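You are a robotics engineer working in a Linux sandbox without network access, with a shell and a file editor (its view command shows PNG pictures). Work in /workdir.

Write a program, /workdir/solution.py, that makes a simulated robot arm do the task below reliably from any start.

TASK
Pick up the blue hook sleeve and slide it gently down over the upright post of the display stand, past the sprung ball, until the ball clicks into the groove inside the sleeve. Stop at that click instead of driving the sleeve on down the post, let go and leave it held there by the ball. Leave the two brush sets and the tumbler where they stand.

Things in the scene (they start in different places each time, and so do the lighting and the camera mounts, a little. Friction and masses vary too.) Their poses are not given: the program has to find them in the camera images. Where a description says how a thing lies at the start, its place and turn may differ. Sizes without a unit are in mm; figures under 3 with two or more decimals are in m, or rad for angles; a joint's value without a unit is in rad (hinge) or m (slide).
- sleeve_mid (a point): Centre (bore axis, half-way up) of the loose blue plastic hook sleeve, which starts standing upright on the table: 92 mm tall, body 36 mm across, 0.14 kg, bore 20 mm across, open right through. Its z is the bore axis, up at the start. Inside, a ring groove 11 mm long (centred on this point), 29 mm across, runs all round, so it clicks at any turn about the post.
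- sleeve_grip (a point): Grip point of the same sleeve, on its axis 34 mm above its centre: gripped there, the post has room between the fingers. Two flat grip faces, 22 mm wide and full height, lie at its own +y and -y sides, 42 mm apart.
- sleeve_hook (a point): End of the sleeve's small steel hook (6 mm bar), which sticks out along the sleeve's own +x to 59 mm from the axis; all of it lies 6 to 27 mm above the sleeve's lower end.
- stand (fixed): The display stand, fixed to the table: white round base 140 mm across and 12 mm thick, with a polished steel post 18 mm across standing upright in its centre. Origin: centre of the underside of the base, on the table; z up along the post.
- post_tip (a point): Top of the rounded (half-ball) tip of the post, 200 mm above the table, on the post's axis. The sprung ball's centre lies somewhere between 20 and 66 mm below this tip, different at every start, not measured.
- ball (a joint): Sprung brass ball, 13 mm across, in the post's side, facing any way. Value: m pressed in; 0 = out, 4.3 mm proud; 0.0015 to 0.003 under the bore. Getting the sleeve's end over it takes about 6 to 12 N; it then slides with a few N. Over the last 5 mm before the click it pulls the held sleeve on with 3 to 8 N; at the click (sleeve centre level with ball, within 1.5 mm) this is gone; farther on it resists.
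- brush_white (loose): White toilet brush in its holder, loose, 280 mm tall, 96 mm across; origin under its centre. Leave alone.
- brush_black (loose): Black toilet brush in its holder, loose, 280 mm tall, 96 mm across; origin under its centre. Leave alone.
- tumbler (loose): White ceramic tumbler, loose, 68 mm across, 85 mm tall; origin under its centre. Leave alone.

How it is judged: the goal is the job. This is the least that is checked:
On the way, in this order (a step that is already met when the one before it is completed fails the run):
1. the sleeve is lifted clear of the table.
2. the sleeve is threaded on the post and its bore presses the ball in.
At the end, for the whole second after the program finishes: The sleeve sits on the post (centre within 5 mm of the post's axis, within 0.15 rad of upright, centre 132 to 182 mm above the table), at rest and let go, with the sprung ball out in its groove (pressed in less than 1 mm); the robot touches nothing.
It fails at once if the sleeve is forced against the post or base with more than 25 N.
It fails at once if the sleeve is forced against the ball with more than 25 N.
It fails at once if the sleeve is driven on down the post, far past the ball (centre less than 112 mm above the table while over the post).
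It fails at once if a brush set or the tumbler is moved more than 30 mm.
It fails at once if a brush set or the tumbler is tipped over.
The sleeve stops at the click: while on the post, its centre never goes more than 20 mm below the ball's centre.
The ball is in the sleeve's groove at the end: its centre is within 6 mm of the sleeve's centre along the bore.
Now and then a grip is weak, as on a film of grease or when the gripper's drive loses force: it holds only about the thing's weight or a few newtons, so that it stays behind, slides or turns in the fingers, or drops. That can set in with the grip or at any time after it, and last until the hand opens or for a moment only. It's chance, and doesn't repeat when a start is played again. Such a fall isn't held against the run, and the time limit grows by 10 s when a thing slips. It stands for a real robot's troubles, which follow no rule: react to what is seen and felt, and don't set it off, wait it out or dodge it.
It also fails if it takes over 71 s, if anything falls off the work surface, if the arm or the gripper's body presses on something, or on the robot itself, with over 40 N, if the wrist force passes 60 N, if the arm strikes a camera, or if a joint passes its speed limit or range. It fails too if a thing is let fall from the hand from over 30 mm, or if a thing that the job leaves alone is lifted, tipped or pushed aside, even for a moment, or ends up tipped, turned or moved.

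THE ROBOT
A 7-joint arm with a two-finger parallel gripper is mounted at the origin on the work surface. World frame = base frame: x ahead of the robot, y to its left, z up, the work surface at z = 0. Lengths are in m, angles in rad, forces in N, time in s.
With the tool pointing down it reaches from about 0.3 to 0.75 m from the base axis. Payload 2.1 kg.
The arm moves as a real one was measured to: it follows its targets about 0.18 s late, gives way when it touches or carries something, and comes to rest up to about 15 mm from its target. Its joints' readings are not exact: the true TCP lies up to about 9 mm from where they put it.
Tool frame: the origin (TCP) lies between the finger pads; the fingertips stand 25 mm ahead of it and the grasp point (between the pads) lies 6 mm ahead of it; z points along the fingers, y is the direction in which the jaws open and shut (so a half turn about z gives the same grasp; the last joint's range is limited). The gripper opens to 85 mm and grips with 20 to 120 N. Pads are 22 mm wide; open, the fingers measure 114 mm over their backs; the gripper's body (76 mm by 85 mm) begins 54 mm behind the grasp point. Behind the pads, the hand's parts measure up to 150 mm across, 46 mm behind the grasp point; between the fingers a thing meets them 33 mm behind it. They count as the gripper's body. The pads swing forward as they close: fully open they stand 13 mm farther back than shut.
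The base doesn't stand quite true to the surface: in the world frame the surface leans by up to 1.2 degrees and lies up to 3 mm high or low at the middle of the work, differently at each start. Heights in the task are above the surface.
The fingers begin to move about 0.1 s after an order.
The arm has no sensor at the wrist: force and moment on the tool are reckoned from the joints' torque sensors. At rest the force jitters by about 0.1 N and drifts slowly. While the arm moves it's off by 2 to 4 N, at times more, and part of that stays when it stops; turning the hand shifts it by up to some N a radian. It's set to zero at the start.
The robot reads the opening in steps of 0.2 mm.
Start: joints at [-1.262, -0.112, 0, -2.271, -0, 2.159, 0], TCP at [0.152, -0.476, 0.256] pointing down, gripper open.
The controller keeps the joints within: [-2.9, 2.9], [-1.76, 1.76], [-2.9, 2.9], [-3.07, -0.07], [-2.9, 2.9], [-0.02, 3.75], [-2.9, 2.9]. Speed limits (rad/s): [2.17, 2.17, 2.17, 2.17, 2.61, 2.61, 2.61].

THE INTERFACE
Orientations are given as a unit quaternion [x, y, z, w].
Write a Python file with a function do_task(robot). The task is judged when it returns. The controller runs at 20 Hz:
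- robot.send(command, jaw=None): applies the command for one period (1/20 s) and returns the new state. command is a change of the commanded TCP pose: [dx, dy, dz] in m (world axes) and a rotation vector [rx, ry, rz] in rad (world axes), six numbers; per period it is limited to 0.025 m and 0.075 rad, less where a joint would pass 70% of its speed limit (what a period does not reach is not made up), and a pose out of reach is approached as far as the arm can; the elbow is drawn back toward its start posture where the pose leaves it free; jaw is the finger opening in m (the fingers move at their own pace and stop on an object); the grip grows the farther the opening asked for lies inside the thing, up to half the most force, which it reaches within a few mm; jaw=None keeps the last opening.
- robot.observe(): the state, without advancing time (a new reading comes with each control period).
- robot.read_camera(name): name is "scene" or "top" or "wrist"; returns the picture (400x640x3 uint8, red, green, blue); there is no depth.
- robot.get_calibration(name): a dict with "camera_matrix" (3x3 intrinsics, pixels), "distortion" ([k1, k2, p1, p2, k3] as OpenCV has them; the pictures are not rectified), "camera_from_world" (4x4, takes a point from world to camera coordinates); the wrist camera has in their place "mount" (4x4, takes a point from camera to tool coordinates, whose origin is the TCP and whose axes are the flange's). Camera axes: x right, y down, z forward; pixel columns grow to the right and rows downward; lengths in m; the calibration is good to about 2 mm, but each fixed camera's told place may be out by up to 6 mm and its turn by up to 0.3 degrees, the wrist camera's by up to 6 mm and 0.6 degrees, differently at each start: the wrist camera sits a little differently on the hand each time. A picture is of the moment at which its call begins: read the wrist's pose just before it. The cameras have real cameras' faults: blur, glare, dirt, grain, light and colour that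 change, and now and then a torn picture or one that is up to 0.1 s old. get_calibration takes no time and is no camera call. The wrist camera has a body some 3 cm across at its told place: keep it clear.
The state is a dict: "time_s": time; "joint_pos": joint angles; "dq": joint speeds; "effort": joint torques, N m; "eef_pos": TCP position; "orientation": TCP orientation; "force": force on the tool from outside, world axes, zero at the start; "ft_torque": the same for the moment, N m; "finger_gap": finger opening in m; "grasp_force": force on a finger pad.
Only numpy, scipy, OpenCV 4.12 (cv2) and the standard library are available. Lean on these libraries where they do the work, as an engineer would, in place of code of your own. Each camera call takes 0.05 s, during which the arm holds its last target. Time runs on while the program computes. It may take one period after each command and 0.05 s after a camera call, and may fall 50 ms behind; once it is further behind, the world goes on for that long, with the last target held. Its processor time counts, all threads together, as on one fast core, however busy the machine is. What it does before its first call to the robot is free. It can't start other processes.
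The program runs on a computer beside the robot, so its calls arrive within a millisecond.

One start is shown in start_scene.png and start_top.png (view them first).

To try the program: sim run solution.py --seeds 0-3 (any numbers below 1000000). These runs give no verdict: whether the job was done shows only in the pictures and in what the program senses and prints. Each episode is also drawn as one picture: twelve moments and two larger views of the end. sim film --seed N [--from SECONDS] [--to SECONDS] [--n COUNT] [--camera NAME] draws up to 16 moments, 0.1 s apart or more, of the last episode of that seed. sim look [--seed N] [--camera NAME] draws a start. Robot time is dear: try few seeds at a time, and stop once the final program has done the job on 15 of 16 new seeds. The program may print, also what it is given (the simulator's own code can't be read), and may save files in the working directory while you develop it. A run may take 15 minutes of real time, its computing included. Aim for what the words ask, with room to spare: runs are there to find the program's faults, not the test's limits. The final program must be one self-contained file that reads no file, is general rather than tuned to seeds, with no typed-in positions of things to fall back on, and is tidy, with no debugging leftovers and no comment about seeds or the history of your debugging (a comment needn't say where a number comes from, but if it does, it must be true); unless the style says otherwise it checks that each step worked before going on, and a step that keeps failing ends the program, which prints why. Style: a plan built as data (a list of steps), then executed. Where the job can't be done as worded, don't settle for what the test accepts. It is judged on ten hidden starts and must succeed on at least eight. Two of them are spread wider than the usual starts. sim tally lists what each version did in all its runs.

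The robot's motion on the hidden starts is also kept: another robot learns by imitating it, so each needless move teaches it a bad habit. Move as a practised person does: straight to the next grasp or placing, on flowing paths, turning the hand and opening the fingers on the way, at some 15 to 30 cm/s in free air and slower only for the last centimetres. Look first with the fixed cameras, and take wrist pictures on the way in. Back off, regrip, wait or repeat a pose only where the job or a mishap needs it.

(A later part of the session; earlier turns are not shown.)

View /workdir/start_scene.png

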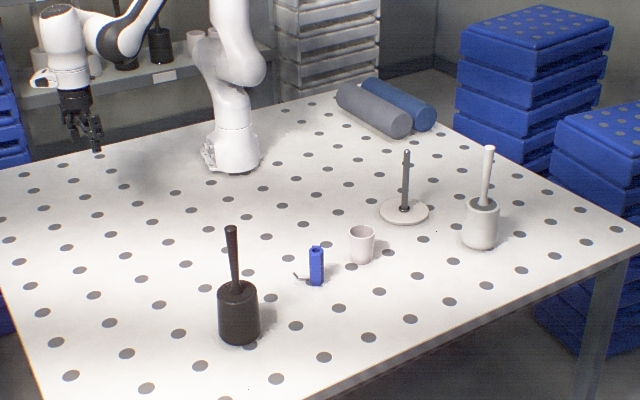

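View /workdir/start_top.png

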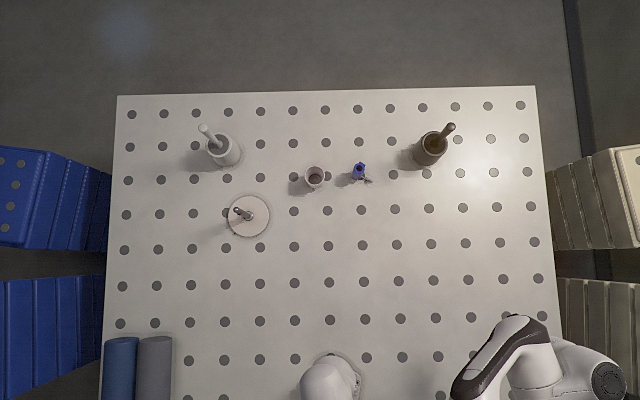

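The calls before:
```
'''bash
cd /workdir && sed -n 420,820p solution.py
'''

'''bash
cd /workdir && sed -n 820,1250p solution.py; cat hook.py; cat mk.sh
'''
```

```text


def bright_inside(rise):
    return np.maximum(-rise.mean(axis=-1), 0)


def any_contrast(rise):
    return np.abs(rise.mean(axis=-1))


def sleeve_edges(view, T):
    spacing = max(1.2, 0.002 * view.K[0, 0] / norm(T[:3, 3] - view.T[:3, 3]))
    edges = [(*outline(view, T, SLEEVE_PARTS, spacing), blue_inside)]
    if apply(inv(T), view.T[:3, 3])[2] > SLEEVE_HEIGHT + 0.03:
        edges.append((*outline(view, T, [BORE_MOUTH], spacing), dark_inside))
    return edges


def stand_edges(view, T):
    return [(*outline(view, T, [BASE_RIM], 2), bright_inside),
            (*outline(view, T, [POST_SHAFT], 2), any_contrast)]


def base_edges(view, T):
    return [(*outline(view, T, [BASE_RIM], 2), bright_inside)]


def pad_edges(view, T):
    points, normals = outline(view, T, OPEN_PADS, 1.5)
    against_table = points[:, 2] > np.where(points[:, 0] > 0, -0.010, 0.002)
    return [(points[against_table], normals[against_table], dark_inside)]


def search_edges(view, pixels, normals, contrast, reach):
    """Along each normal, the offset of the likeliest edge, and a weight for its clearness."""
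    offsets = np.arange(-reach - 0.5, reach + 0.75, 0.5)
    grid = (pixels[:, None] + normals[:, None] * offsets[:, None]).astype(np.float32)
    colours = cv2.remap(view.tone, grid, None, cv2.INTER_LINEAR, borderMode=cv2.BORDER_REPLICATE)
    offsets, strength = offsets[1:-1], contrast(colours[:, 2:] - colours[:, :-2])
    best = (strength * np.exp(-(offsets / reach) ** 2 / 2)).argmax(axis=1).clip(1, len(offsets) - 2)
    before, peak, after = (strength[np.arange(len(best)), best + k] for k in (-1, 0, 1))
    weights = peak ** 2 / (peak ** 2 + 0.04 ** 2) * (peak >= np.maximum(before, after))
    return offsets[best] + 0.5 * vertex(before, peak, after), weights


Fit = namedtuple("Fit", "pose support")


def fit_outline(views, model, start, spread, reaches):
    """Move a model from `start` onto the edges in the views.

    `spread` is the doubt in the start (three turns, three shifts, in the model's frame), `reaches`
    the search range in pixels of each pass. The support is the share of the outline that was found.
    """
    T, spread, total = start, np.asarray(spread, float), np.zeros(6)
    nudges = np.array([pose(e[:3], e[3:]) for e in 1e-3 * np.diag(spread)])
    for reach in reaches:
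        slopes, offsets, weights = [], [], []
        for view in views:
            for points, normals, contrast in model(view, T):
                if len(points):
                    pixels = view.project(apply(T, points))
                    shifts = view.project([apply(nudged, points) for nudged in T @ nudges]) - pixels
                    slopes.append((shifts * normals).sum(axis=2).T / 1e-3)
                    offset, weight = search_edges(view, pixels, normals, contrast, reach)
                    offsets.append(offset)
                    weights.append(weight)
        if not slopes:
            return Fit(start, 0.0)
        slopes, offsets, weights = map(np.concatenate, (slopes, offsets, weights))
        step = np.zeros(6)
        for scale in np.geomspace(reach, max(0.5, reach / 6), 5):
            robust = weights / (1 + ((offsets - slopes @ step) / scale) ** 2) ** 2
            step = np.linalg.solve((slopes.T * robust) @ slopes + np.eye(6),
                                   slopes.T @ (robust * offsets) - total)
        total += step
        T = start @ pose(*np.split(total * spread, 2))
    return Fit(T, np.mean(weights * (np.abs(offsets - slopes @ step) < 0.8)))


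def best_fit(views, model, starts, spread, reaches):
    fits = (fit_outline(views, model, start, spread, reaches) for start in starts)
    return max(fits, key=lambda fit: fit.support)


def fit_standing_sleeve(views, xy):
    """The sleeve upright near xy: its place from its outline, its turn from its hook as well."""
    rough = fit_outline(views, sleeve_edges, upright(xy), (0, 0, 0, 0.02, 0.02, 0), (6, 3))
    fit = best_fit(views, sleeve_edges, [rough.pose @ pose(k * np.pi / 4 * UP) for k in range(4)],
                   (0, 0, 0.4, 0.01, 0.01, 0), (2, 1.5))
    turns = [upright(fit.pose[:2, 3], yaw) for yaw in np.radians(np.arange(0, 360, 4))]
    hooked = max(turns, key=lambda T: hook_score(views, T))
    return fit_outline(views, sleeve_edges, hooked, (0, 0, 0.03, 0.005, 0.005, 0), (2, 1.5))


def track_sleeve(view, starts, spread):
    """The best fit of the sleeve from several starts, judged by its colour as well as its outline."""
    fits = [fit_outline([view], sleeve_edges, start, spread, (6, 3, 2)) for start in starts]
    return max((Fit(T, support * (0.6 + 0.4 * agreement(view, T))) for T, support in fits),
               key=lambda fit: fit.support)


def guess_sleeve(views, stand, expected):
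    """Rough poses of a stray sleeve, the likeliest first: one on the post, one standing, one lying."""
    on_post = [upright(stand, heading(expected), z) for z in np.arange(0.086, 0.19, 0.004)]
    standing, lying = [upright(expected[:2, 3], heading(expected))], []
    for view in views:
        standing.append(match_silhouette(view, upright(blue_blob(view, SLEEVE_HEIGHT / 2)[0]), 25)[0])
        laid = upright(*blue_blob(view, 0.02), 0.02) @ pose((0, np.pi / 2, 0)) @ inv(SLEEVE_CENTRE)
        lying.append(match_silhouette(view, laid, 25)[0])

    def likelihood(T):
        """How well the sleeve would stand out, blue, from its surroundings."""
        x, y, z = (T @ SLEEVE_CENTRE)[:3, 3]
        in_area = WORK_AREA[0] < x < WORK_AREA[1] and WORK_AREA[2] < y < WORK_AREA[3]
        if not in_area or (z < 0.1 and norm((x, y) - stand) < 0.025):
            return -np.inf
        shifted = [pose(position=at_height(aside)) @ T for aside in NEARBY]
        blue = np.array([[agreement(view, S) for S in shifted] for view in views])
        return np.maximum(blue[:, 0] - blue[:, 1:].clip(0, 1).mean(axis=1), -0.3).sum()

    best_height = max(on_post, key=lambda T: sum(agreement(view, T) for view in views))
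    guesses = [best_height, max(standing, key=likelihood), max(lying, key=likelihood)]
    return sorted(guesses, key=likelihood, reverse=True)


# ---------------------------------------------------------------- the arm

def kinematics(joints):
    """The tool's pose, the arm's Jacobian and the height of the wrist joint."""
    T, frames = np.eye(4), []
    for (length, offset, twist), angle in zip(LINKS, joints):
        T = T @ pose((twist, 0, 0), (length, 0, 0)) @ pose(angle * UP, offset * UP)
        frames.append(T)
    axes, origins = np.array(frames)[:, :3, 2:].transpose(2, 0, 1)
    return T, np.c_[np.cross(axes, T[:3, 3] - origins), axes].T, origins[5, 2]


class Arm:
    """Steers the true hand: the wrist camera corrects its readings, feedback its friction and sag."""

    def __init__(self, robot, table):
        self.robot, self.table = robot, table
        self.calibration = robot.get_calibration("wrist")
        self.mount = np.array(self.calibration["mount"])
        self.correction = np.zeros(6)           # the true hand pose less the one read
        self.doubt = np.diag([0.008] * 3 + [0.02] * 3) ** 2
        self.focus = np.zeros(3)                # the point, in the tool frame, that is kept on course
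        self.trim = np.zeros(6)
        self.pace = 1.0                         # the share of the last step that could be commanded
        self.readings, self.forces = deque(maxlen=3), deque(maxlen=16)
        self.update(robot.observe())
        self.last_located = self.readings[-1]
        self.calibrate_mount()
        self.target = self.sent = self.hand
        self.targets = deque([(self.time, self.target)], maxlen=8)

    def update(self, state):
        self.state, self.time = state, state["time_s"]
        turn = Rotation.from_quat(state["orientation"]).as_rotvec()
        self.readings.append(inv(self.table.lean) @ pose(turn, state["eef_pos"]))
        self.forces.append(np.array(state["force"]))

    @property
    def hand(self):
        return moved(self.readings[-1], self.correction)

    @property
    def velocity(self):
        return (self.readings[-1] - self.readings[0])[:3, 3] / (2.5 * PERIOD)

    def calibrate_mount(self):
        """Find how the wrist camera sits from the open pads in its picture."""
        view = View(self.robot.read_camera("wrist"), self.calibration, self.mount)
        fit = fit_outline([view], pad_edges, np.eye(4), [0.005] * 3 + [0.004] * 3, (14, 8, 4, 2, 2))
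        if fit.support > 0.4:
            self.mount = inv(fit.pose) @ self.mount
        self.locate(view)

    def look(self):
        """A wrist view. The target is held for a period longer meanwhile."""
        self.targets[-1] = (self.time + PERIOD / 2, self.target)
        return self.locate(View(self.robot.read_camera("wrist"), self.calibration, None))

    def locate(self, view):
        """Place a wrist view by the dots, and renew the correction with it (a Kalman filter)."""
        view.T = self.hand @ self.mount
        located = self.table.locate(view)
        if located is None:
            return view
        view.T, dots = located
        way = difference(self.readings[-1], self.last_located)
        self.last_located = self.readings[-1]
        drift = norm(way[:3]) + 0.15 * norm(way[3:])
        self.doubt += np.diag(np.repeat([2e-4 + 0.02 * drift, 5e-4 + 0.05 * drift], 3) ** 2)
        # A picture may be stale, so it says little along the way the hand has just come.
        recent = difference(self.readings[-1], self.readings[0])
        noise = np.diag(np.repeat([0.008 / dots, 0.03 / dots], 3) ** 2) + 0.2 * np.outer(recent, recent)
        surprise = difference(view.T @ inv(self.mount), self.readings[-1]) - self.correction
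        excess = max(1.0, surprise @ np.linalg.solve(self.doubt + noise, surprise) / 12)
        gain = self.doubt @ inv(self.doubt + excess * noise)
        self.correction = self.correction + gain @ surprise
        self.doubt = (np.eye(6) - gain) @ self.doubt
        return view

    def error(self, wanted):
        """What the hand lacks of a wanted pose, taken at the focus."""
        focus = pose(position=self.focus)
        return difference(wanted @ focus, self.hand @ focus)

    def lag(self):
        """What the hand lacks of where it should be by now."""
        times, targets = zip(*self.targets)
        place = np.interp(self.time - ARM_LAG, times, np.arange(len(times)))
        before, after = targets[int(place)], targets[int(np.ceil(place))]
        return self.error(moved(before, place % 1 * difference(after, before)))

    def steer(self, target, jaw=None, touching=False):
        """One control period toward a target. While touching, the arm is left to give way."""
        feedback = self.trim if touching else self.feedback()
        wrist = pose(position=-0.1 * UP)
        change = difference(moved(target @ wrist, feedback) @ inv(wrist), self.sent)
        command = (change.reshape(2, 3) @ self.table.lean[:3, :3].T).ravel()
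        joint_steps = np.linalg.lstsq(kinematics(self.state["joint_pos"])[1], command, rcond=0.01)[0]
        self.pace = 1 / max(1.0, norm(change[:3]) / 0.025, norm(change[3:]) / 0.075,
                            np.abs(joint_steps / JOINT_STEPS).max())
        self.target, self.sent = target, moved(self.sent, self.pace * change)
        self.update(self.robot.send(self.pace * command, jaw))
        self.targets.append((self.time, target))

    def feedback(self):
        """What to add to the target. It eases off at speed, where it would only cause overshoot."""
        lag = self.lag().clip(-2 * FRICTION_PLAY, 2 * FRICTION_PLAY) * np.repeat([1, 0.4], 3)
        calm = 1 / (1 + (norm(self.velocity) / 0.08) ** 2)
        self.trim += 1.3 * PERIOD * (3.6 * calm * lag - 2 * (1 - calm) * self.trim)
        # A trim beyond the friction's play stands for motion that the controller cut off for good.
        cut_off = self.trim - self.trim.clip(-FRICTION_PLAY, FRICTION_PLAY)
        self.trim, self.sent = self.trim - cut_off, moved(self.sent, -cut_off)
        return self.trim + (0.25 + 0.35 * calm) * lag

    def relax(self):
        """Take any push off the hand by bringing the target to the height that it has."""
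        rest = raised(self.target, self.hand[2, 3] - self.target[2, 3])
        self.steer(rest, touching=True)
        self.targets = deque([(self.time, rest)], maxlen=self.targets.maxlen)

    def bumped(self):
        return norm(self.forces[-1] - np.median(self.forces, axis=0)) > 12

    def can_follow(self, route):
        """Whether the joints stay well within their ranges, and the wrist off the table, on a route."""
        joints = np.array(self.state["joint_pos"])
        low, high = np.minimum(JOINT_LOW, joints - 0.05), np.maximum(JOINT_HIGH, joints + 0.05)
        for wanted in route.samples(8):
            for _ in range(3):
                tool, jacobian, wrist_height = kinematics(joints)
                miss = difference(self.table.lean @ wanted, tool)
                elbow = -0.1 * joints[2] * np.eye(7)[2]
                joints = joints + elbow + np.linalg.lstsq(jacobian, miss - jacobian @ elbow, rcond=0.01)[0]
            if norm(miss) > 0.03 or wrist_height < 0.12 or np.any(joints < low) or np.any(joints > high):
                return False
        return True


class Route:
    """A flowing path between two hand poses: a curve, then a straight drop of height `drop`.

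    The curve sets out along `leave` and comes in from `dive` above; the turn is made on the curve.
    """

    def __init__(self, start, goal, leave=0 * UP, dive=0.0, drop=0.0):
        self.start, self.goal = start, goal
        first, last = start[:3, 3], goal[:3, 3] + drop * UP
        knots = np.array([first, first + leave, last + dive * UP, last])
        self.points = BPoly(knots[:, None], [0, 1])(np.linspace(0, 1, 60))
        if drop > 0:
            self.points = np.vstack([self.points, np.linspace(last, goal[:3, 3], 16)[1:]])
        self.steps = norm(np.diff(self.points, axis=0), axis=1) + 1e-6
        self.along = np.r_[0, np.cumsum(self.steps)]
        self.shares = smoothstep(self.along / self.along[59])
        self.turn = difference(goal, start)[3:]
        self.effort = self.along[-1] + 0.05 * norm(self.turn)
        self.times = None

    def pose_at(self, along):
        point = [np.interp(along, self.along, axis) for axis in self.points.T]
        return moved(self.start, np.r_[point - self.start[:3, 3], self.share_at(along) * self.turn])

    def share_at(self, along):
        return np.interp(along, self.along, self.shares)

    def samples(self, count):
        return [self.pose_at(along) for along in np.linspace(0, self.along[-1], count + 1)[1:]]

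    def crowding(self, balls, columns):
        """A penalty for balls that move with the hand passing near columns (x, y, radius, height)."""
        turns = Rotation.from_rotvec(np.outer(self.shares, self.turn)).as_matrix() @ self.start[:3, :3]
        centres = (self.points[:, None] + balls[:, :3] @ turns.transpose(0, 2, 1))[:, :, None]
        aside = norm(centres[..., :2] - columns[:, :2], axis=3) - columns[:, 2]
        above = np.maximum(centres[..., 2] - columns[:, 3], 0)
        gaps = np.where(above > 0, np.hypot(np.maximum(aside, 0), above), aside) - balls[:, 3:]
        nearness = 400 * (np.maximum(0.035 - gaps.min(axis=1), 0) ** 2).sum(axis=1)
        return nearness.max() + nearness[1:] @ self.steps / 0.1

    def schedule(self, start_speed, end_speed):
        """Time the route: cruise in free air, ease through bends and slow on the last centimetres."""
        tangents = np.diff(self.points, axis=0) / self.steps[:, None]
        bends = np.r_[0, norm(np.diff(tangents, axis=0), axis=1) / self.steps[1:], 0] + 1e-6
        turning = np.gradient(self.shares, self.along) * norm(self.turn) + 1e-6
        speeds = np.minimum.reduce([np.sqrt(ACCELERATION / bends).clip(0.04, CRUISE), TURN_RATE / turning,
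                                    0.03 + 2.2 * (self.along[-1] - self.along)])
        speeds[0], speeds[-1] = start_speed, end_speed
        reachable = speeds ** 2 + 2 * ACCELERATION * np.abs(self.along[:, None] - self.along)
        speeds = np.sqrt(reachable.min(axis=1))
        self.times = np.r_[0, np.cumsum(2 * self.steps / (speeds[1:] + speeds[:-1]))]

    def at(self, time, goal_change):
        """The pose at a time; a late change of the goal is worked in along the way."""
        along = np.interp(time, self.times, self.along)
        return moved(self.pose_at(along), self.share_at(along) * goal_change)


def beats():
    """Endless control periods: (the time to move on by, whether a picture follows).

    A picture holds the target for one more period, which the steps before and after it make up.
    """
    return itertools.cycle([(PERIOD, False), (1.5 * PERIOD, True), (1.5 * PERIOD, False)])


# ---------------------------------------------------------------- the job

class Mishap(Exception):
    """A step went wrong; `remedy` is the plan to go on with."""

    def __init__(self, reason, remedy):
        super().__init__(reason)
        self.remedy = remedy


class Descent:
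    """The record of a push down the post: where the sleeve held back, and by how much."""

    def __init__(self, time, slip):
        self.rows = []                      # time, the hand's depth, the depth it should have had
        self.slips = [(time, slip)]         # time, how far the sleeve sat back in the fingers

    def add(self, time, depth, lag):
        hand_depth = depth + self.slips[-1][1]
        self.rows.append((time, hand_depth, hand_depth + lag))

    def add_slip(self, time, slip):
        """Note a new measure of the slip, and return how much it has grown."""
        last_time, last_slip = self.slips[-1]
        # A median of three sightings dates from the middle one.
        self.slips.append((max(time - 4 * PERIOD, last_time), slip))
        return slip - last_slip

    def holds(self):
        """The sleeve's depths, and at each the push spent within the last 2 mm without moving it."""
        times, hand, due = np.transpose(self.rows)
        depths = hand - np.interp(times, *np.transpose(self.slips))
        arrivals = np.searchsorted(np.maximum.accumulate(depths), depths - 0.002)
        lost = due - depths
        return depths, lost - [lost[min(first, i):i + 1].min() for i, first in enumerate(arrivals)]


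Option = namedtuple("Option", "route choice cost", defaults=(None, 0.0))


class Job:
    """What is known of the scene, and the steps that act on it."""

    def __init__(self, robot):
        self.robot = robot
        self.arm = self.cameras = None
        self.stand = None               # the post's place
        self.aim_off = np.zeros(2)      # what touching the tip has taught about that place
        self.columns = None             # things to keep clear of; the last two are the base and the post
        self.sleeve = None              # the sleeve's pose when it was last not held
        self.held = None                # the sleeve's pose in the hand
        self.grasp = None               # the wanted hand pose in the sleeve's frame
        self.yaw = 0.0                  # the sleeve's turn where it is going
        self.ball_met = None            # depth at which the sleeve's end met the ball
        self.free_force = 0.0           # the upward force read with nothing touching the sleeve
        self.usual_support = 0.0
        self.sightings = deque(maxlen=3)
        self.stand_sightings = deque(maxlen=7)
        self.other_turns = itertools.cycle((0.4, -0.4, 0.8, -0.8, 1.2, -1.2, 1.6))

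    # ---- sensing

    def fixed_views(self):
        views = []
        for name in ("top", "scene"):
            a, b, c = (self.robot.read_camera(name) for _ in range(3))
            median = np.maximum(np.minimum(a, b), np.minimum(np.maximum(a, b), c))
            calibration = self.robot.get_calibration(name)
            T = self.cameras[name] if self.cameras else inv(calibration["camera_from_world"])
            views.append(View(median, calibration, T))
        return views
```

```text
        return views

    def watch_sleeve(self):
        """Refine the place and heading of the waiting sleeve, trying one other turn as well."""
        view = self.arm.look()
        column, row = view.project(apply(self.sleeve, 0.07 * UP))
        if not (40 < column < 600 and row > 30 and clear_of_hand(column, row + 12)):
            return
        sway = 0.05 * np.sin(tilt(self.sleeve))
        other = match_silhouette(view, self.sleeve @ pose(next(self.other_turns) * UP), 15)[0]
        fit = track_sleeve(view, [self.sleeve, other], (sway, sway, 0.3, 0.004, 0.004, 0.002))
        if fit.support > SEEN:
            self.sightings.append(moved(self.sleeve, difference(fit.pose, self.sleeve) * (1, 1, 1, 0, 0, 1)))
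            self.sleeve = median_pose(self.sightings)

    def watch_held(self):
        """Measure how the sleeve sits in the hand and, above the stand, where that is."""
        view = self.arm.look()
        hand = view.T @ inv(self.arm.mount)
        spread = (0.04, 0.08, 0.03, 0.006, 0.003, 0.004)
        last = self.sightings[-1] if self.sightings else self.held
        fit = track_sleeve(view, [hand @ last], spread)
        if fit.support < 0.75 * self.usual_support:
            slips = [pose(position=z * UP) for z in (-0.012, 0.012)] + [pose((0, a, 0)) for a in (-0.2, 0.2)]
            fit = max(fit, track_sleeve(view, [hand @ slip @ last for slip in slips], spread),
                      key=lambda f: f.support)
        if fit.support > max(SEEN, 0.5 * self.usual_support):
            self.sightings.append(inv(hand) @ fit.pose)
            self.held = median_pose(self.sightings)
        self.usual_support += 0.2 * (fit.support - self.usual_support)
        if self.off_post() < 0.05 and self.depth() < 0:
            fit = fit_outline([view], base_edges, upright(self.stand), (0, 0, 0, 0.003, 0.003, 0), (3, 2))
            if fit.support > 0.2:
                self.stand_sightings.append(fit.pose[:2, 3])
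                self.stand = np.median(self.stand_sightings, axis=0)

    def check_hold(self):
        if self.arm.state["finger_gap"] < JAW_EMPTY:
            raise Mishap("the sleeve has left the fingers", FIND_AGAIN)

    def check_carrying(self):
        """A failing grip is renewed on the table, unless the post is just below."""
        self.check_hold()
        slipping = abs(self.slip()) > 0.010 or tilt(self.grasp @ self.held) > 0.2
        if self.off_post() > 0.03 and (slipping or self.arm.state["grasp_force"] < FAILING_GRIP):
            raise Mishap("the sleeve is slipping", PUT_DOWN)

    def depth(self):
        """How far the held sleeve's lower end is below the post's tip."""
        return POST_HEIGHT - (self.arm.hand @ self.held)[2, 3]

    def slip(self):
        """How far the sleeve sits back in the fingers from where it should."""
        return self.grasp[2, 3] - inv(self.held)[2, 3]

    def off_post(self):
        return norm((self.arm.hand @ self.held)[:2, 3] - self.stand)

    def over_post(self, depth):
        """The hand pose that holds the sleeve on the post's axis at a depth."""
        return upright(self.stand + self.aim_off, self.yaw, POST_HEIGHT - depth) @ inv(self.held)

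    # ---- moving

    def balls(self):
        if self.held is None:
            return HAND_BALLS
        return np.vstack([HAND_BALLS, np.c_[apply(self.held, SLEEVE_BALLS[:, :3]), SLEEVE_BALLS[:, 3]]])

    def neighbour(self, T):
        """The room between a pose and the nearest thing that is left alone, and the way away from it."""
        things = self.columns[:-2]
        away = T[:2, 3] - things[:, :2]
        room = norm(away, axis=1) - things[:, 2]
        return room.min(), at_height(away[room.argmin()] / norm(away[room.argmin()]))

    def choose(self, options):
        """The option of least effort and crowding whose route the joints can follow."""
        best, least, balls = None, np.inf, self.balls()
        for option in sorted(options, key=lambda option: option.route.effort + option.cost):
            total = option.route.effort + option.cost
            if total >= least:
                break
            total += option.route.crowding(balls, self.columns)
            if total < least and self.arm.can_follow(option.route):
                best, least = option, total
        if best is None:
            raise Mishap("it is out of the arm's reach", [])
        return best.route, best.choice

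    def travel(self, route, goal=None, watch=None, check=None, jaw=None, speeds=(0.0, 0.0)):
        """Follow a route to the live `goal()`, with `watch()` taking pictures on the way."""
        route.schedule(*speeds)
        clock, change = 0.0, np.zeros(6)
        for beat, picture in beats() if watch else itertools.repeat((PERIOD, False)):
            clock += beat * self.arm.pace
            if goal:
                change += 0.3 * (difference(goal(), route.goal) - change)
            self.arm.steer(route.at(clock, change), jaw)
            if check:
                check()
            if self.arm.bumped():
                if self.held is not None and self.depth() > POST_HEIGHT - 0.025:
                    raise Mishap("the sleeve has met the table", FIND_AGAIN)
                raise Mishap("the hand ran into something", GET_CLEAR if self.held is None else BACK_OFF)
            if clock >= route.times[-1]:
                return
            if picture:
                watch()

    def lift(self, height):
        """Raise the hand straight up."""
        arm = self.arm
        arm.relax()
        route = Route(arm.target, raised(arm.target, height))
        route.schedule(0.0, 0.0)
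        for time in np.arange(PERIOD, route.times[-1] + ARM_LAG + PERIOD, PERIOD):
            arm.steer(route.at(time, np.zeros(6)))

    # ---- the steps of the job

    def survey(self):
        """Find everything with the fixed cameras."""
        views = self.fixed_views()
        table = Table(views)
        things = find_round_things(views)
        stand = next(place for kind, place in things if kind == "stand")
        stand = fit_outline(views, stand_edges, upright(stand), (0, 0, 0, 0.004, 0.004, 0), (2, 1.5, 1.5))
        sleeve = fit_standing_sleeve(views, find_blue(views, (0.02, 0.046, 0.075)))
        if min(stand.support, sleeve.support) < 0.15:
            raise Mishap("the stand or the sleeve cannot be made out", PLAN)
        self.cameras = {"top": views[0].T, "scene": views[1].T}
        self.stand, self.sleeve = stand.pose[:2, 3], sleeve.pose
        self.stand_sightings.extend([self.stand] * 2)
        shapes = {"brush": [(0.050, 0.125), (0.018, 0.282)], "tumbler": [(0.036, 0.087)], "stand": []}
        self.columns = np.array([(*place, *shape) for kind, place in things for shape in shapes[kind]]
                                + [(*self.stand, 0.070, 0.012), (*self.stand, 0.012, POST_HEIGHT)])
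        self.arm = Arm(self.robot, table)

    def reach(self):
        """Bring the open fingers down around the sleeve."""
        arm, start, options = self.arm, self.arm.target, []
        standing = tilt(self.sleeve) < 0.5
        if standing:
            # A hand that points away from the base leaves the last joint room for the carry.
            outward = np.arctan2(self.sleeve[1, 3], self.sleeve[0, 3])
            grasps = [(grasp, 0.1 * max(0.0, abs(wrap(heading(self.sleeve @ grasp) - outward)) - 1.6))
                      for grasp in TOP_GRASPS]
        else:
            grasps = [(slanted_grasp(self.sleeve, slant, side), cost)
                      for slant, cost in ((0.8, 0.0), (0.6, 0.15), (0.0, 2.0)) for side in (1, -1)]
        for grasp, cost in grasps:
            goal = self.sleeve @ grasp
            way = difference(goal, start)
            if standing and norm(way[:2]) < 0.012 and norm(way[3:]) < 0.3:
                options = [Option(Route(start, goal, drop=max(0.0, -0.5 * way[2])), grasp)]
                break
            options += [Option(Route(start, goal, rise * UP, dive * norm(way[:2]), 0.05), grasp, cost)
                        for rise in (0, 0.06, 0.14) for dive in (0.2, 0.35, 0.5)]
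        route, self.grasp = self.choose(options)
        # Beside a close neighbour the fingers share the room between it and the sleeve.
        jaw = np.clip(self.neighbour(route.goal)[0] + 0.008, JAW_NARROW, JAW_OPEN)
        self.travel(route, lambda: self.sleeve @ self.grasp, self.watch_sleeve, jaw=jaw)
        if not self.sightings:
            raise Mishap("the wrist camera does not see the sleeve", GET_CLEAR)
        for _ in range(40):
            goal = self.sleeve @ self.grasp
            error = arm.error(goal)
            if norm(error[:2]) < 0.0025 and abs(error[2]) < 0.004 and norm(error[3:]) < 0.035:
                return
            arm.steer(moved(arm.target, 0.4 * difference(goal, arm.target)))
        raise Mishap("the hand does not reach the grasp", GET_CLEAR)

    def grip(self):
        """Close the fingers and check that they hold the sleeve firmly."""
        arm = self.arm
        self.free_force = np.mean(list(arm.forces)[-4:], axis=0)[2]
        for _ in range(14):
            arm.steer(arm.target, JAW_SHUT, touching=arm.state["finger_gap"] < 0.05)
            if arm.state["grasp_force"] > FIRM_GRIP:
                break
        self.held, self.yaw = inv(arm.hand) @ self.sleeve, heading(self.sleeve)
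        self.check_hold()
        if arm.state["grasp_force"] <= FIRM_GRIP:
            raise Mishap("the grip is weak", FIND_AGAIN)
        self.sightings.clear()
        self.usual_support = 0.5
        self.watch_held()
        arm.focus = self.held[:3, 3]

    def carry(self):
        """Lift the sleeve and bring it, upright, to just above the post."""
        start, options = self.arm.target, []
        now = start @ self.held
        climb, far = max(0.0, POST_HEIGHT - now[2, 3]), min(0.1, norm(now[:2, 3] - self.stand))
        leaves = [0.9 * UP, 1.3 * UP, 1.3 * UP + 0.25 * self.neighbour(now)[1]]
        for turn in (0, 0.4, -0.4, 0.8, -0.8, 1.4, -1.4):
            self.yaw = heading(now) + turn
            goal = self.over_post(-0.012)
            cramped = Route(goal, self.over_post(0.112)).crowding(self.balls(), self.columns[:-1])
            options += [Option(Route(start, goal, climb * leave, dive * far, 0.35 * far), self.yaw, cramped)
                        for leave in leaves for dive in (0.5, 1.0)]
        route, self.yaw = self.choose(options)
        self.travel(route, lambda: self.over_post(-0.012), self.watch_held, self.check_carrying,
                    speeds=(0.0, SLIDE_SPEED))

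    def thread(self):
        """Lower the sleeve's mouth over the tip, holding back for as long as it is off the axis."""
        arm = self.arm
        aim, speed = POST_HEIGHT - (arm.target @ self.held)[2, 3], SLIDE_SPEED
        free_force = np.mean(list(arm.forces)[-4:], axis=0)
        for beat, picture in itertools.islice(beats(), 120):
            error = arm.error(self.over_post(self.depth()))
            miss = max(norm(error[:2]), 0.05 * norm(error[3:5]))
            allowed = 0.0018 + 0.15 * max(0.0, -aim - 0.003)
            wanted = SLIDE_SPEED * (1.0 if aim > 0 else np.clip((allowed - miss) / 0.0008 + 0.5, 0, 1))
            speed += 0.5 * (wanted - speed)
            aim += speed * beat
            change = difference(self.over_post(aim), arm.target) * (0.4, 0.4, 1, 0.4, 0.4, 0.4)
            touching = aim > 0 and self.depth() > -0.003
            arm.steer(moved(arm.target, change), touching=touching)
            self.check_hold()
            if not touching:
                free_force += 0.3 * (arm.forces[-1] - free_force)
            push = arm.forces[-1] - free_force
            if push[2] > 9 or aim - self.depth() > 0.022:
                self.aim_off += 0.003 * push[:2] / max(norm(push[:2]), 2.0)
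                raise Mishap("the sleeve's end is caught on the post's tip", BACK_OFF)
            if self.depth() > 0.007:
                self.free_force = free_force[2]
                return
            if picture:
                self.watch_held()
        raise Mishap("the sleeve does not come into line with the post", BACK_OFF)

    def slide(self):
        """Push the sleeve over the ball and stop where the groove's far side holds it back.

        Coming from above, where it first holds back tells where the click must come. Failing that,
        the click is the first firm stop after a free run, deeper than the ball can be met.
        """
        arm, speed, set_out = self.arm, SLIDE_SPEED, self.depth()
        descent = Descent(arm.time, self.slip())
        from_above = self.ball_met is None and set_out < BALL_DEPTHS[0] - BALL_LEAD
        for beat, picture in itertools.islice(beats(), 300):
            change = 0.1 * difference(self.over_post(self.depth()), arm.target)
            change[2] = -speed * beat
            arm.steer(moved(arm.target, change), touching=True)
            self.check_hold()
            descent.add(arm.time, self.depth(), -arm.lag()[2])
            depths, holds = descent.holds()
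            depth, push = depths[-1], arm.forces[-1][2] - self.free_force
            at_ball = holds * (depths < LAST_MEETING + (0.008 if self.ball_met is None else 0))
            if from_above and at_ball.max() > 0.004:
                self.ball_met = depths[at_ball.argmax()]
            if self.ball_met is not None:
                to_go = self.ball_met + CLICK_TRAVEL - depth
                if to_go < 0.006 and holds[-1] > 0.0035:
                    return
                if to_go < -0.006:
                    raise Mishap("the sleeve has passed the click", DRAW_BACK)
                near = to_go < 0.016
            else:
                near = depth > LAST_MEETING
                if near and holds[-1] > 0.0045 and (depth > set_out + 0.004 or push > 10):
                    return
            if depth > LAST_MEETING + CLICK_TRAVEL + 0.004:
                break
            if push > 17:
                raise Mishap("the sleeve is jammed on the post", BACK_OFF)
            if self.slip() > 0.008:
                raise Mishap("the sleeve slides back in the fingers", FIND_AGAIN)
            speed += 0.3 * ((CLICK_SPEED if near or push > 9 else SLIDE_SPEED) - speed)
            if picture:
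                self.watch_held()
                if descent.add_slip(arm.time, self.slip()) < -0.004:
                    # The sleeve has fallen ahead of the hand, so it met the ball unfelt.
                    from_above, self.ball_met, set_out = False, None, self.depth()
        raise Mishap("no click was felt", [])

    def let_go(self):
        """Take the push off the sleeve, then open the fingers."""
        arm = self.arm
        if self.held is not None:
            self.sleeve = arm.hand @ self.held
        jaw = JAW_OPEN if self.neighbour(arm.hand)[0] > 0.06 else JAW_NARROW
        arm.relax()
        for tick in range(20):
            arm.steer(arm.target, jaw if tick else None, touching=True)
            if arm.state["finger_gap"] > JAW_NARROW - 0.003:
                self.held, arm.focus = None, np.zeros(3)
                self.sightings.clear()
                return
        raise Mishap("the fingers do not open", [])

    def withdraw(self):
        """Lift the hand clear and see that the sleeve stays where it clicked."""
        self.lift(max(POST_HEIGHT, self.sleeve[2, 3] + SLEEVE_HEIGHT) + 0.05 - self.arm.hand[2, 3])
        fit = fit_outline([self.arm.look()], sleeve_edges, self.sleeve,
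                          (0.03, 0.03, 0.1, 0.003, 0.003, 0.01), (6, 3, 2))
        if fit.support < 0.2 or abs(fit.pose[2, 3] - self.sleeve[2, 3]) > 0.008:
            raise Mishap("the sleeve is not where it was left", FIND_AGAIN)
        print(f"done: the sleeve rests on the ball, its centre {1e3 * (fit.pose @ SLEEVE_CENTRE)[2, 3]:.0f} mm up")

    # ---- the steps that mend a mishap

    def back_off(self):
        """Lift the held sleeve off whatever stopped it."""
        self.lift(0.02 + (max(0.0, self.depth()) if self.off_post() < 0.03 else 0.0))
        self.check_hold()
        self.ball_met = None

    def get_clear(self):
        self.lift(0.06)

    def draw_back(self):
        """Pull the sleeve back up to the click."""
        for _ in range(60):
            if self.depth() < self.ball_met + CLICK_TRAVEL + 0.002:
                return
            self.arm.steer(raised(self.arm.target, SLIDE_SPEED * PERIOD), touching=True)
        raise Mishap("the sleeve does not come back up", [])

    def lower_onto(self, options, start_speed=0.0):
        """Bring the held sleeve to rest at the best of some poses on the table."""
        arm = self.arm
        route, spot = self.choose(options)
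        self.travel(route, lambda: spot @ inv(self.held), self.watch_held, self.check_hold,
                    speeds=(start_speed, 0.0))
        for _ in range(12):
            if arm.error(spot @ inv(self.held))[2] > -0.003:
                break
            arm.steer(moved(arm.target, 0.4 * difference(spot @ inv(self.held), arm.target)))

    def set_down(self):
        """Stand the slipping sleeve on the nearest free spot, running on from the present motion."""
        start, now = self.arm.target, self.arm.hand @ self.held
        onward, height = self.arm.velocity * (1, 1, 0), max(0.0, now[2, 3])
        spots = [upright(now[:2, 3] + 0.45 * onward[:2] + aside, heading(righted(now)), -0.001)
                 for aside in NEARBY]
        self.lower_onto([Option(Route(start, spot @ inv(self.held), 0.25 * onward, 0.3 * height,
                                      min(0.02, height)), spot) for spot in spots], norm(onward))

    def stand_up(self):
        """Set the lying sleeve upright, or else lay it crosswise, where it can be taken at a slant."""
        start, now = self.arm.target, self.arm.target @ self.held
        place = start[:2, 3] * np.clip(norm(start[:2, 3]), 0.48, 0.6) / norm(start[:2, 3])
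        options = []
        for aside, turn in itertools.product(NEARBY, np.arange(-2.8, 2.9, 0.7)):
            laid = moved(start, np.r_[place + aside - start[:2, 3], 0, 0, 0, turn]) @ self.held
            spots = [(laid, 1 + 0.5 * abs(laid[:2, 2] @ place) / norm(place))]
            if abs(self.grasp[2, 2]) > 0.3:
                spots.append((upright(place + aside, heading(righted(now)) + turn, -0.001), 0.0))
            options += [Option(Route(start, spot @ inv(self.held), 0.12 * UP, 0.08, 0.025), spot, cost)
                        for spot, cost in spots]
        self.lower_onto(options)

    def find(self):
        """See where the sleeve has got to, and return the plan that goes on from there."""
        falling = self.sleeve[2, 3] > 0.03 and norm(self.sleeve[:2, 3] - self.stand) > 0.006
        for _ in range(16 if falling else 1):
            self.arm.steer(self.arm.target)
        views = self.fixed_views()
        wrist = self.arm.look()
        wrist.evidence[~clear_of_hand(*np.indices(wrist.evidence.shape)[::-1])] = 0
        views.append(wrist)
        guesses = guess_sleeve(views, self.stand, self.sleeve)
        rolls = [match_silhouette(wrist, guess @ pose(roll * UP), 12)[0]
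                 for guess in guesses[:2] for roll in np.arange(6) * np.pi / 6]
        fit = track_sleeve(wrist, rolls, (0.05, 0.05, 0.3, 0.004, 0.004, 0.004))
        fit = track_sleeve(wrist, [fit.pose], (0.08, 0.08, 0.2, 0.004, 0.004, 0.004))
        if fit.support < 1.3 * SEEN:
            self.sleeve = guesses[0]
            raise Mishap("the sleeve is not in plain view", LOOK_CLOSER)
        on_post = fit.pose[2, 3] > 0.06 and norm(fit.pose[:2, 3] - self.stand) < 0.02
        lying = tilt(fit.pose) > 0.5
        if not (lying or on_post):
            standing = match_silhouette(wrist, upright(fit.pose[:2, 3], heading(fit.pose)), 10)[0]
            fit = track_sleeve(wrist, [standing, righted(fit.pose)], (0, 0, 0.2, 0.004, 0.004, 0.001))
        # The outline leaves open where the hook is. It is not under the table, nor on top if standing.
        poses = [fit.pose @ symmetry for symmetry in SLEEVE_SYMMETRIES]
        self.sleeve = max((T for T in poses if lying or tilt(T) < 0.5),
                          key=lambda T: hook_score(views, T) - (apply(T, HOOK_TIP[-1])[2] < -0.008))
        self.sightings.clear()
        self.sightings.append(self.sleeve)
        if on_post:
            return RESEAT
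        self.ball_met = None
        return STAND_UP if lying else FETCH

    def look_closer(self):
        """Bring the wrist camera above where the sleeve seems to be."""
        arm = self.arm
        place, height = np.split((self.sleeve @ SLEEVE_CENTRE)[:3, 3], [2])
        place *= np.clip(norm(place), 0.35, 0.7) / norm(place)
        goals = [upright(place, heading(arm.target) + turn, height[0] + above) @ pose((np.pi, 0, 0))
                 for turn in (0, 0.8, -0.8) for above in (0.16, 0.22, 0.3)]
        route, _ = self.choose([Option(Route(arm.target, goal, rise * UP), cost=goal[2, 3])
                                for goal in goals for rise in (0.03, 0.15)])
        self.travel(route, watch=arm.look)


# ---------------------------------------------------------------- the plan

Step = namedtuple("Step", "name action")

TAKE = [Step("reach for the sleeve", Job.reach), Step("grip", Job.grip)]
LET_GO = [Step("let go", Job.let_go)]
FINISH = LET_GO + [Step("withdraw", Job.withdraw)]
SEAT = [Step("slide to the click", Job.slide)] + FINISH
PLACE = [Step("carry to the post", Job.carry), Step("thread on the post", Job.thread)] + SEAT
FETCH = TAKE + PLACE
PLAN = [Step("survey", Job.survey)] + FETCH

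# Plans that go on after a mishap. Finding the sleeve leads to FETCH, RESEAT or STAND_UP.
FIND = [Step("find the sleeve", Job.find)]
RISE = [Step("get clear", Job.get_clear)]
GET_CLEAR = RISE + FIND
FIND_AGAIN = LET_GO + FIND
LOOK_CLOSER = [Step("look closer", Job.look_closer)] + FIND
PUT_DOWN = [Step("set the sleeve down", Job.set_down)] + FIND_AGAIN
STAND_UP = TAKE + [Step("stand the sleeve up", Job.stand_up)] + LET_GO + RISE + LOOK_CLOSER
RESEAT = TAKE + SEAT
BACK_OFF = [Step("back off", Job.back_off)] + PLACE
DRAW_BACK = [Step("draw back to the click", Job.draw_back)] + FINISH

TRIES = 4               # failures of one step in a row
MOST_STEPS = 80


def do_task(robot):

# ---- development logging
import pickle as _pk, time as _time, traceback as _tb
_orig=do_task
_LOG=dict(steps=[],pics=[],fits=[])
def _wrap():
    J={}
    oi=Job.__init__
    def init(s,r): oi(s,r);J['j']=s
    Job.__init__=init
    st=Arm.steer
    def steer(s,target,jaw=None,touching=False):
        st(s,target,jaw,touching);j=J['j']
        import sys
        f=sys._getframe(1);names=[]
        while f: names.append(f.f_code.co_name);f=f.f_back
        ph=J['ph']=names[names.index('do_task')-1]
        _LOG['steps'].append(dict(ph=ph,t=s.time,target=target,hand=s.hand,state=s.state,lag=s.lag(),trim=s.trim.copy(),corr=s.correction.copy(),held=j.held,sleeve=j.sleeve,stand=j.stand,sup=j.usual_support))
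    Arm.steer=steer
    lo=Arm.locate
    def locate(s,v):
        v=lo(s,v);_LOG['pics'].append(dict(t=s.time,im=v.image,T=v.T,mount=s.mount,hand=s.hand));return v
    Arm.locate=locate
    fv=Job.fixed_views
    def fixed(s):
        v=fv(s);_LOG.setdefault('fixed',[]).append(v);return v
    Job.fixed_views=fixed
    return J
def do_task(robot):
    J=_wrap()
    if '_tamper' in globals(): robot=_tamper(robot,J)
    try: _orig(robot)
    except BaseException: print(_tb.format_exc()[-600:])
    finally:
        j=J['j'];_LOG['columns']=j.columns;_LOG['ball']=j.ball_met
        _LOG['fixed']=[[(v.image,v.K,v.T) for v in vs] for vs in _LOG['fixed']]
        _LOG['K']=j.arm.calibration
        name='r_%d'%(_time.time_ns()//1000000%10**9)
        ph=[];[ph.append((s['ph'],round(s['t'],2))) for s in _LOG['steps'] if not ph or ph[-1][0]!=s['ph']]
        print(name,' '.join('%s@%s'%p for p in ph),'ball',j.ball_met)
        for p in _LOG['pics']: p['im']=cv2.imencode('.jpg',p['im'],[1,97])[1].ravel()
        _pk.dump(_LOG,open('/workdir/data/%s.pkl'%name,'wb'))
# usage: mk.sh when gap for hide
(cat solution.py hook.py tamper.py; echo "_WHEN=lambda J,j: $1"; echo "_GAP,_FOR,_HIDE=$2,$3,$4") > devt.py
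```

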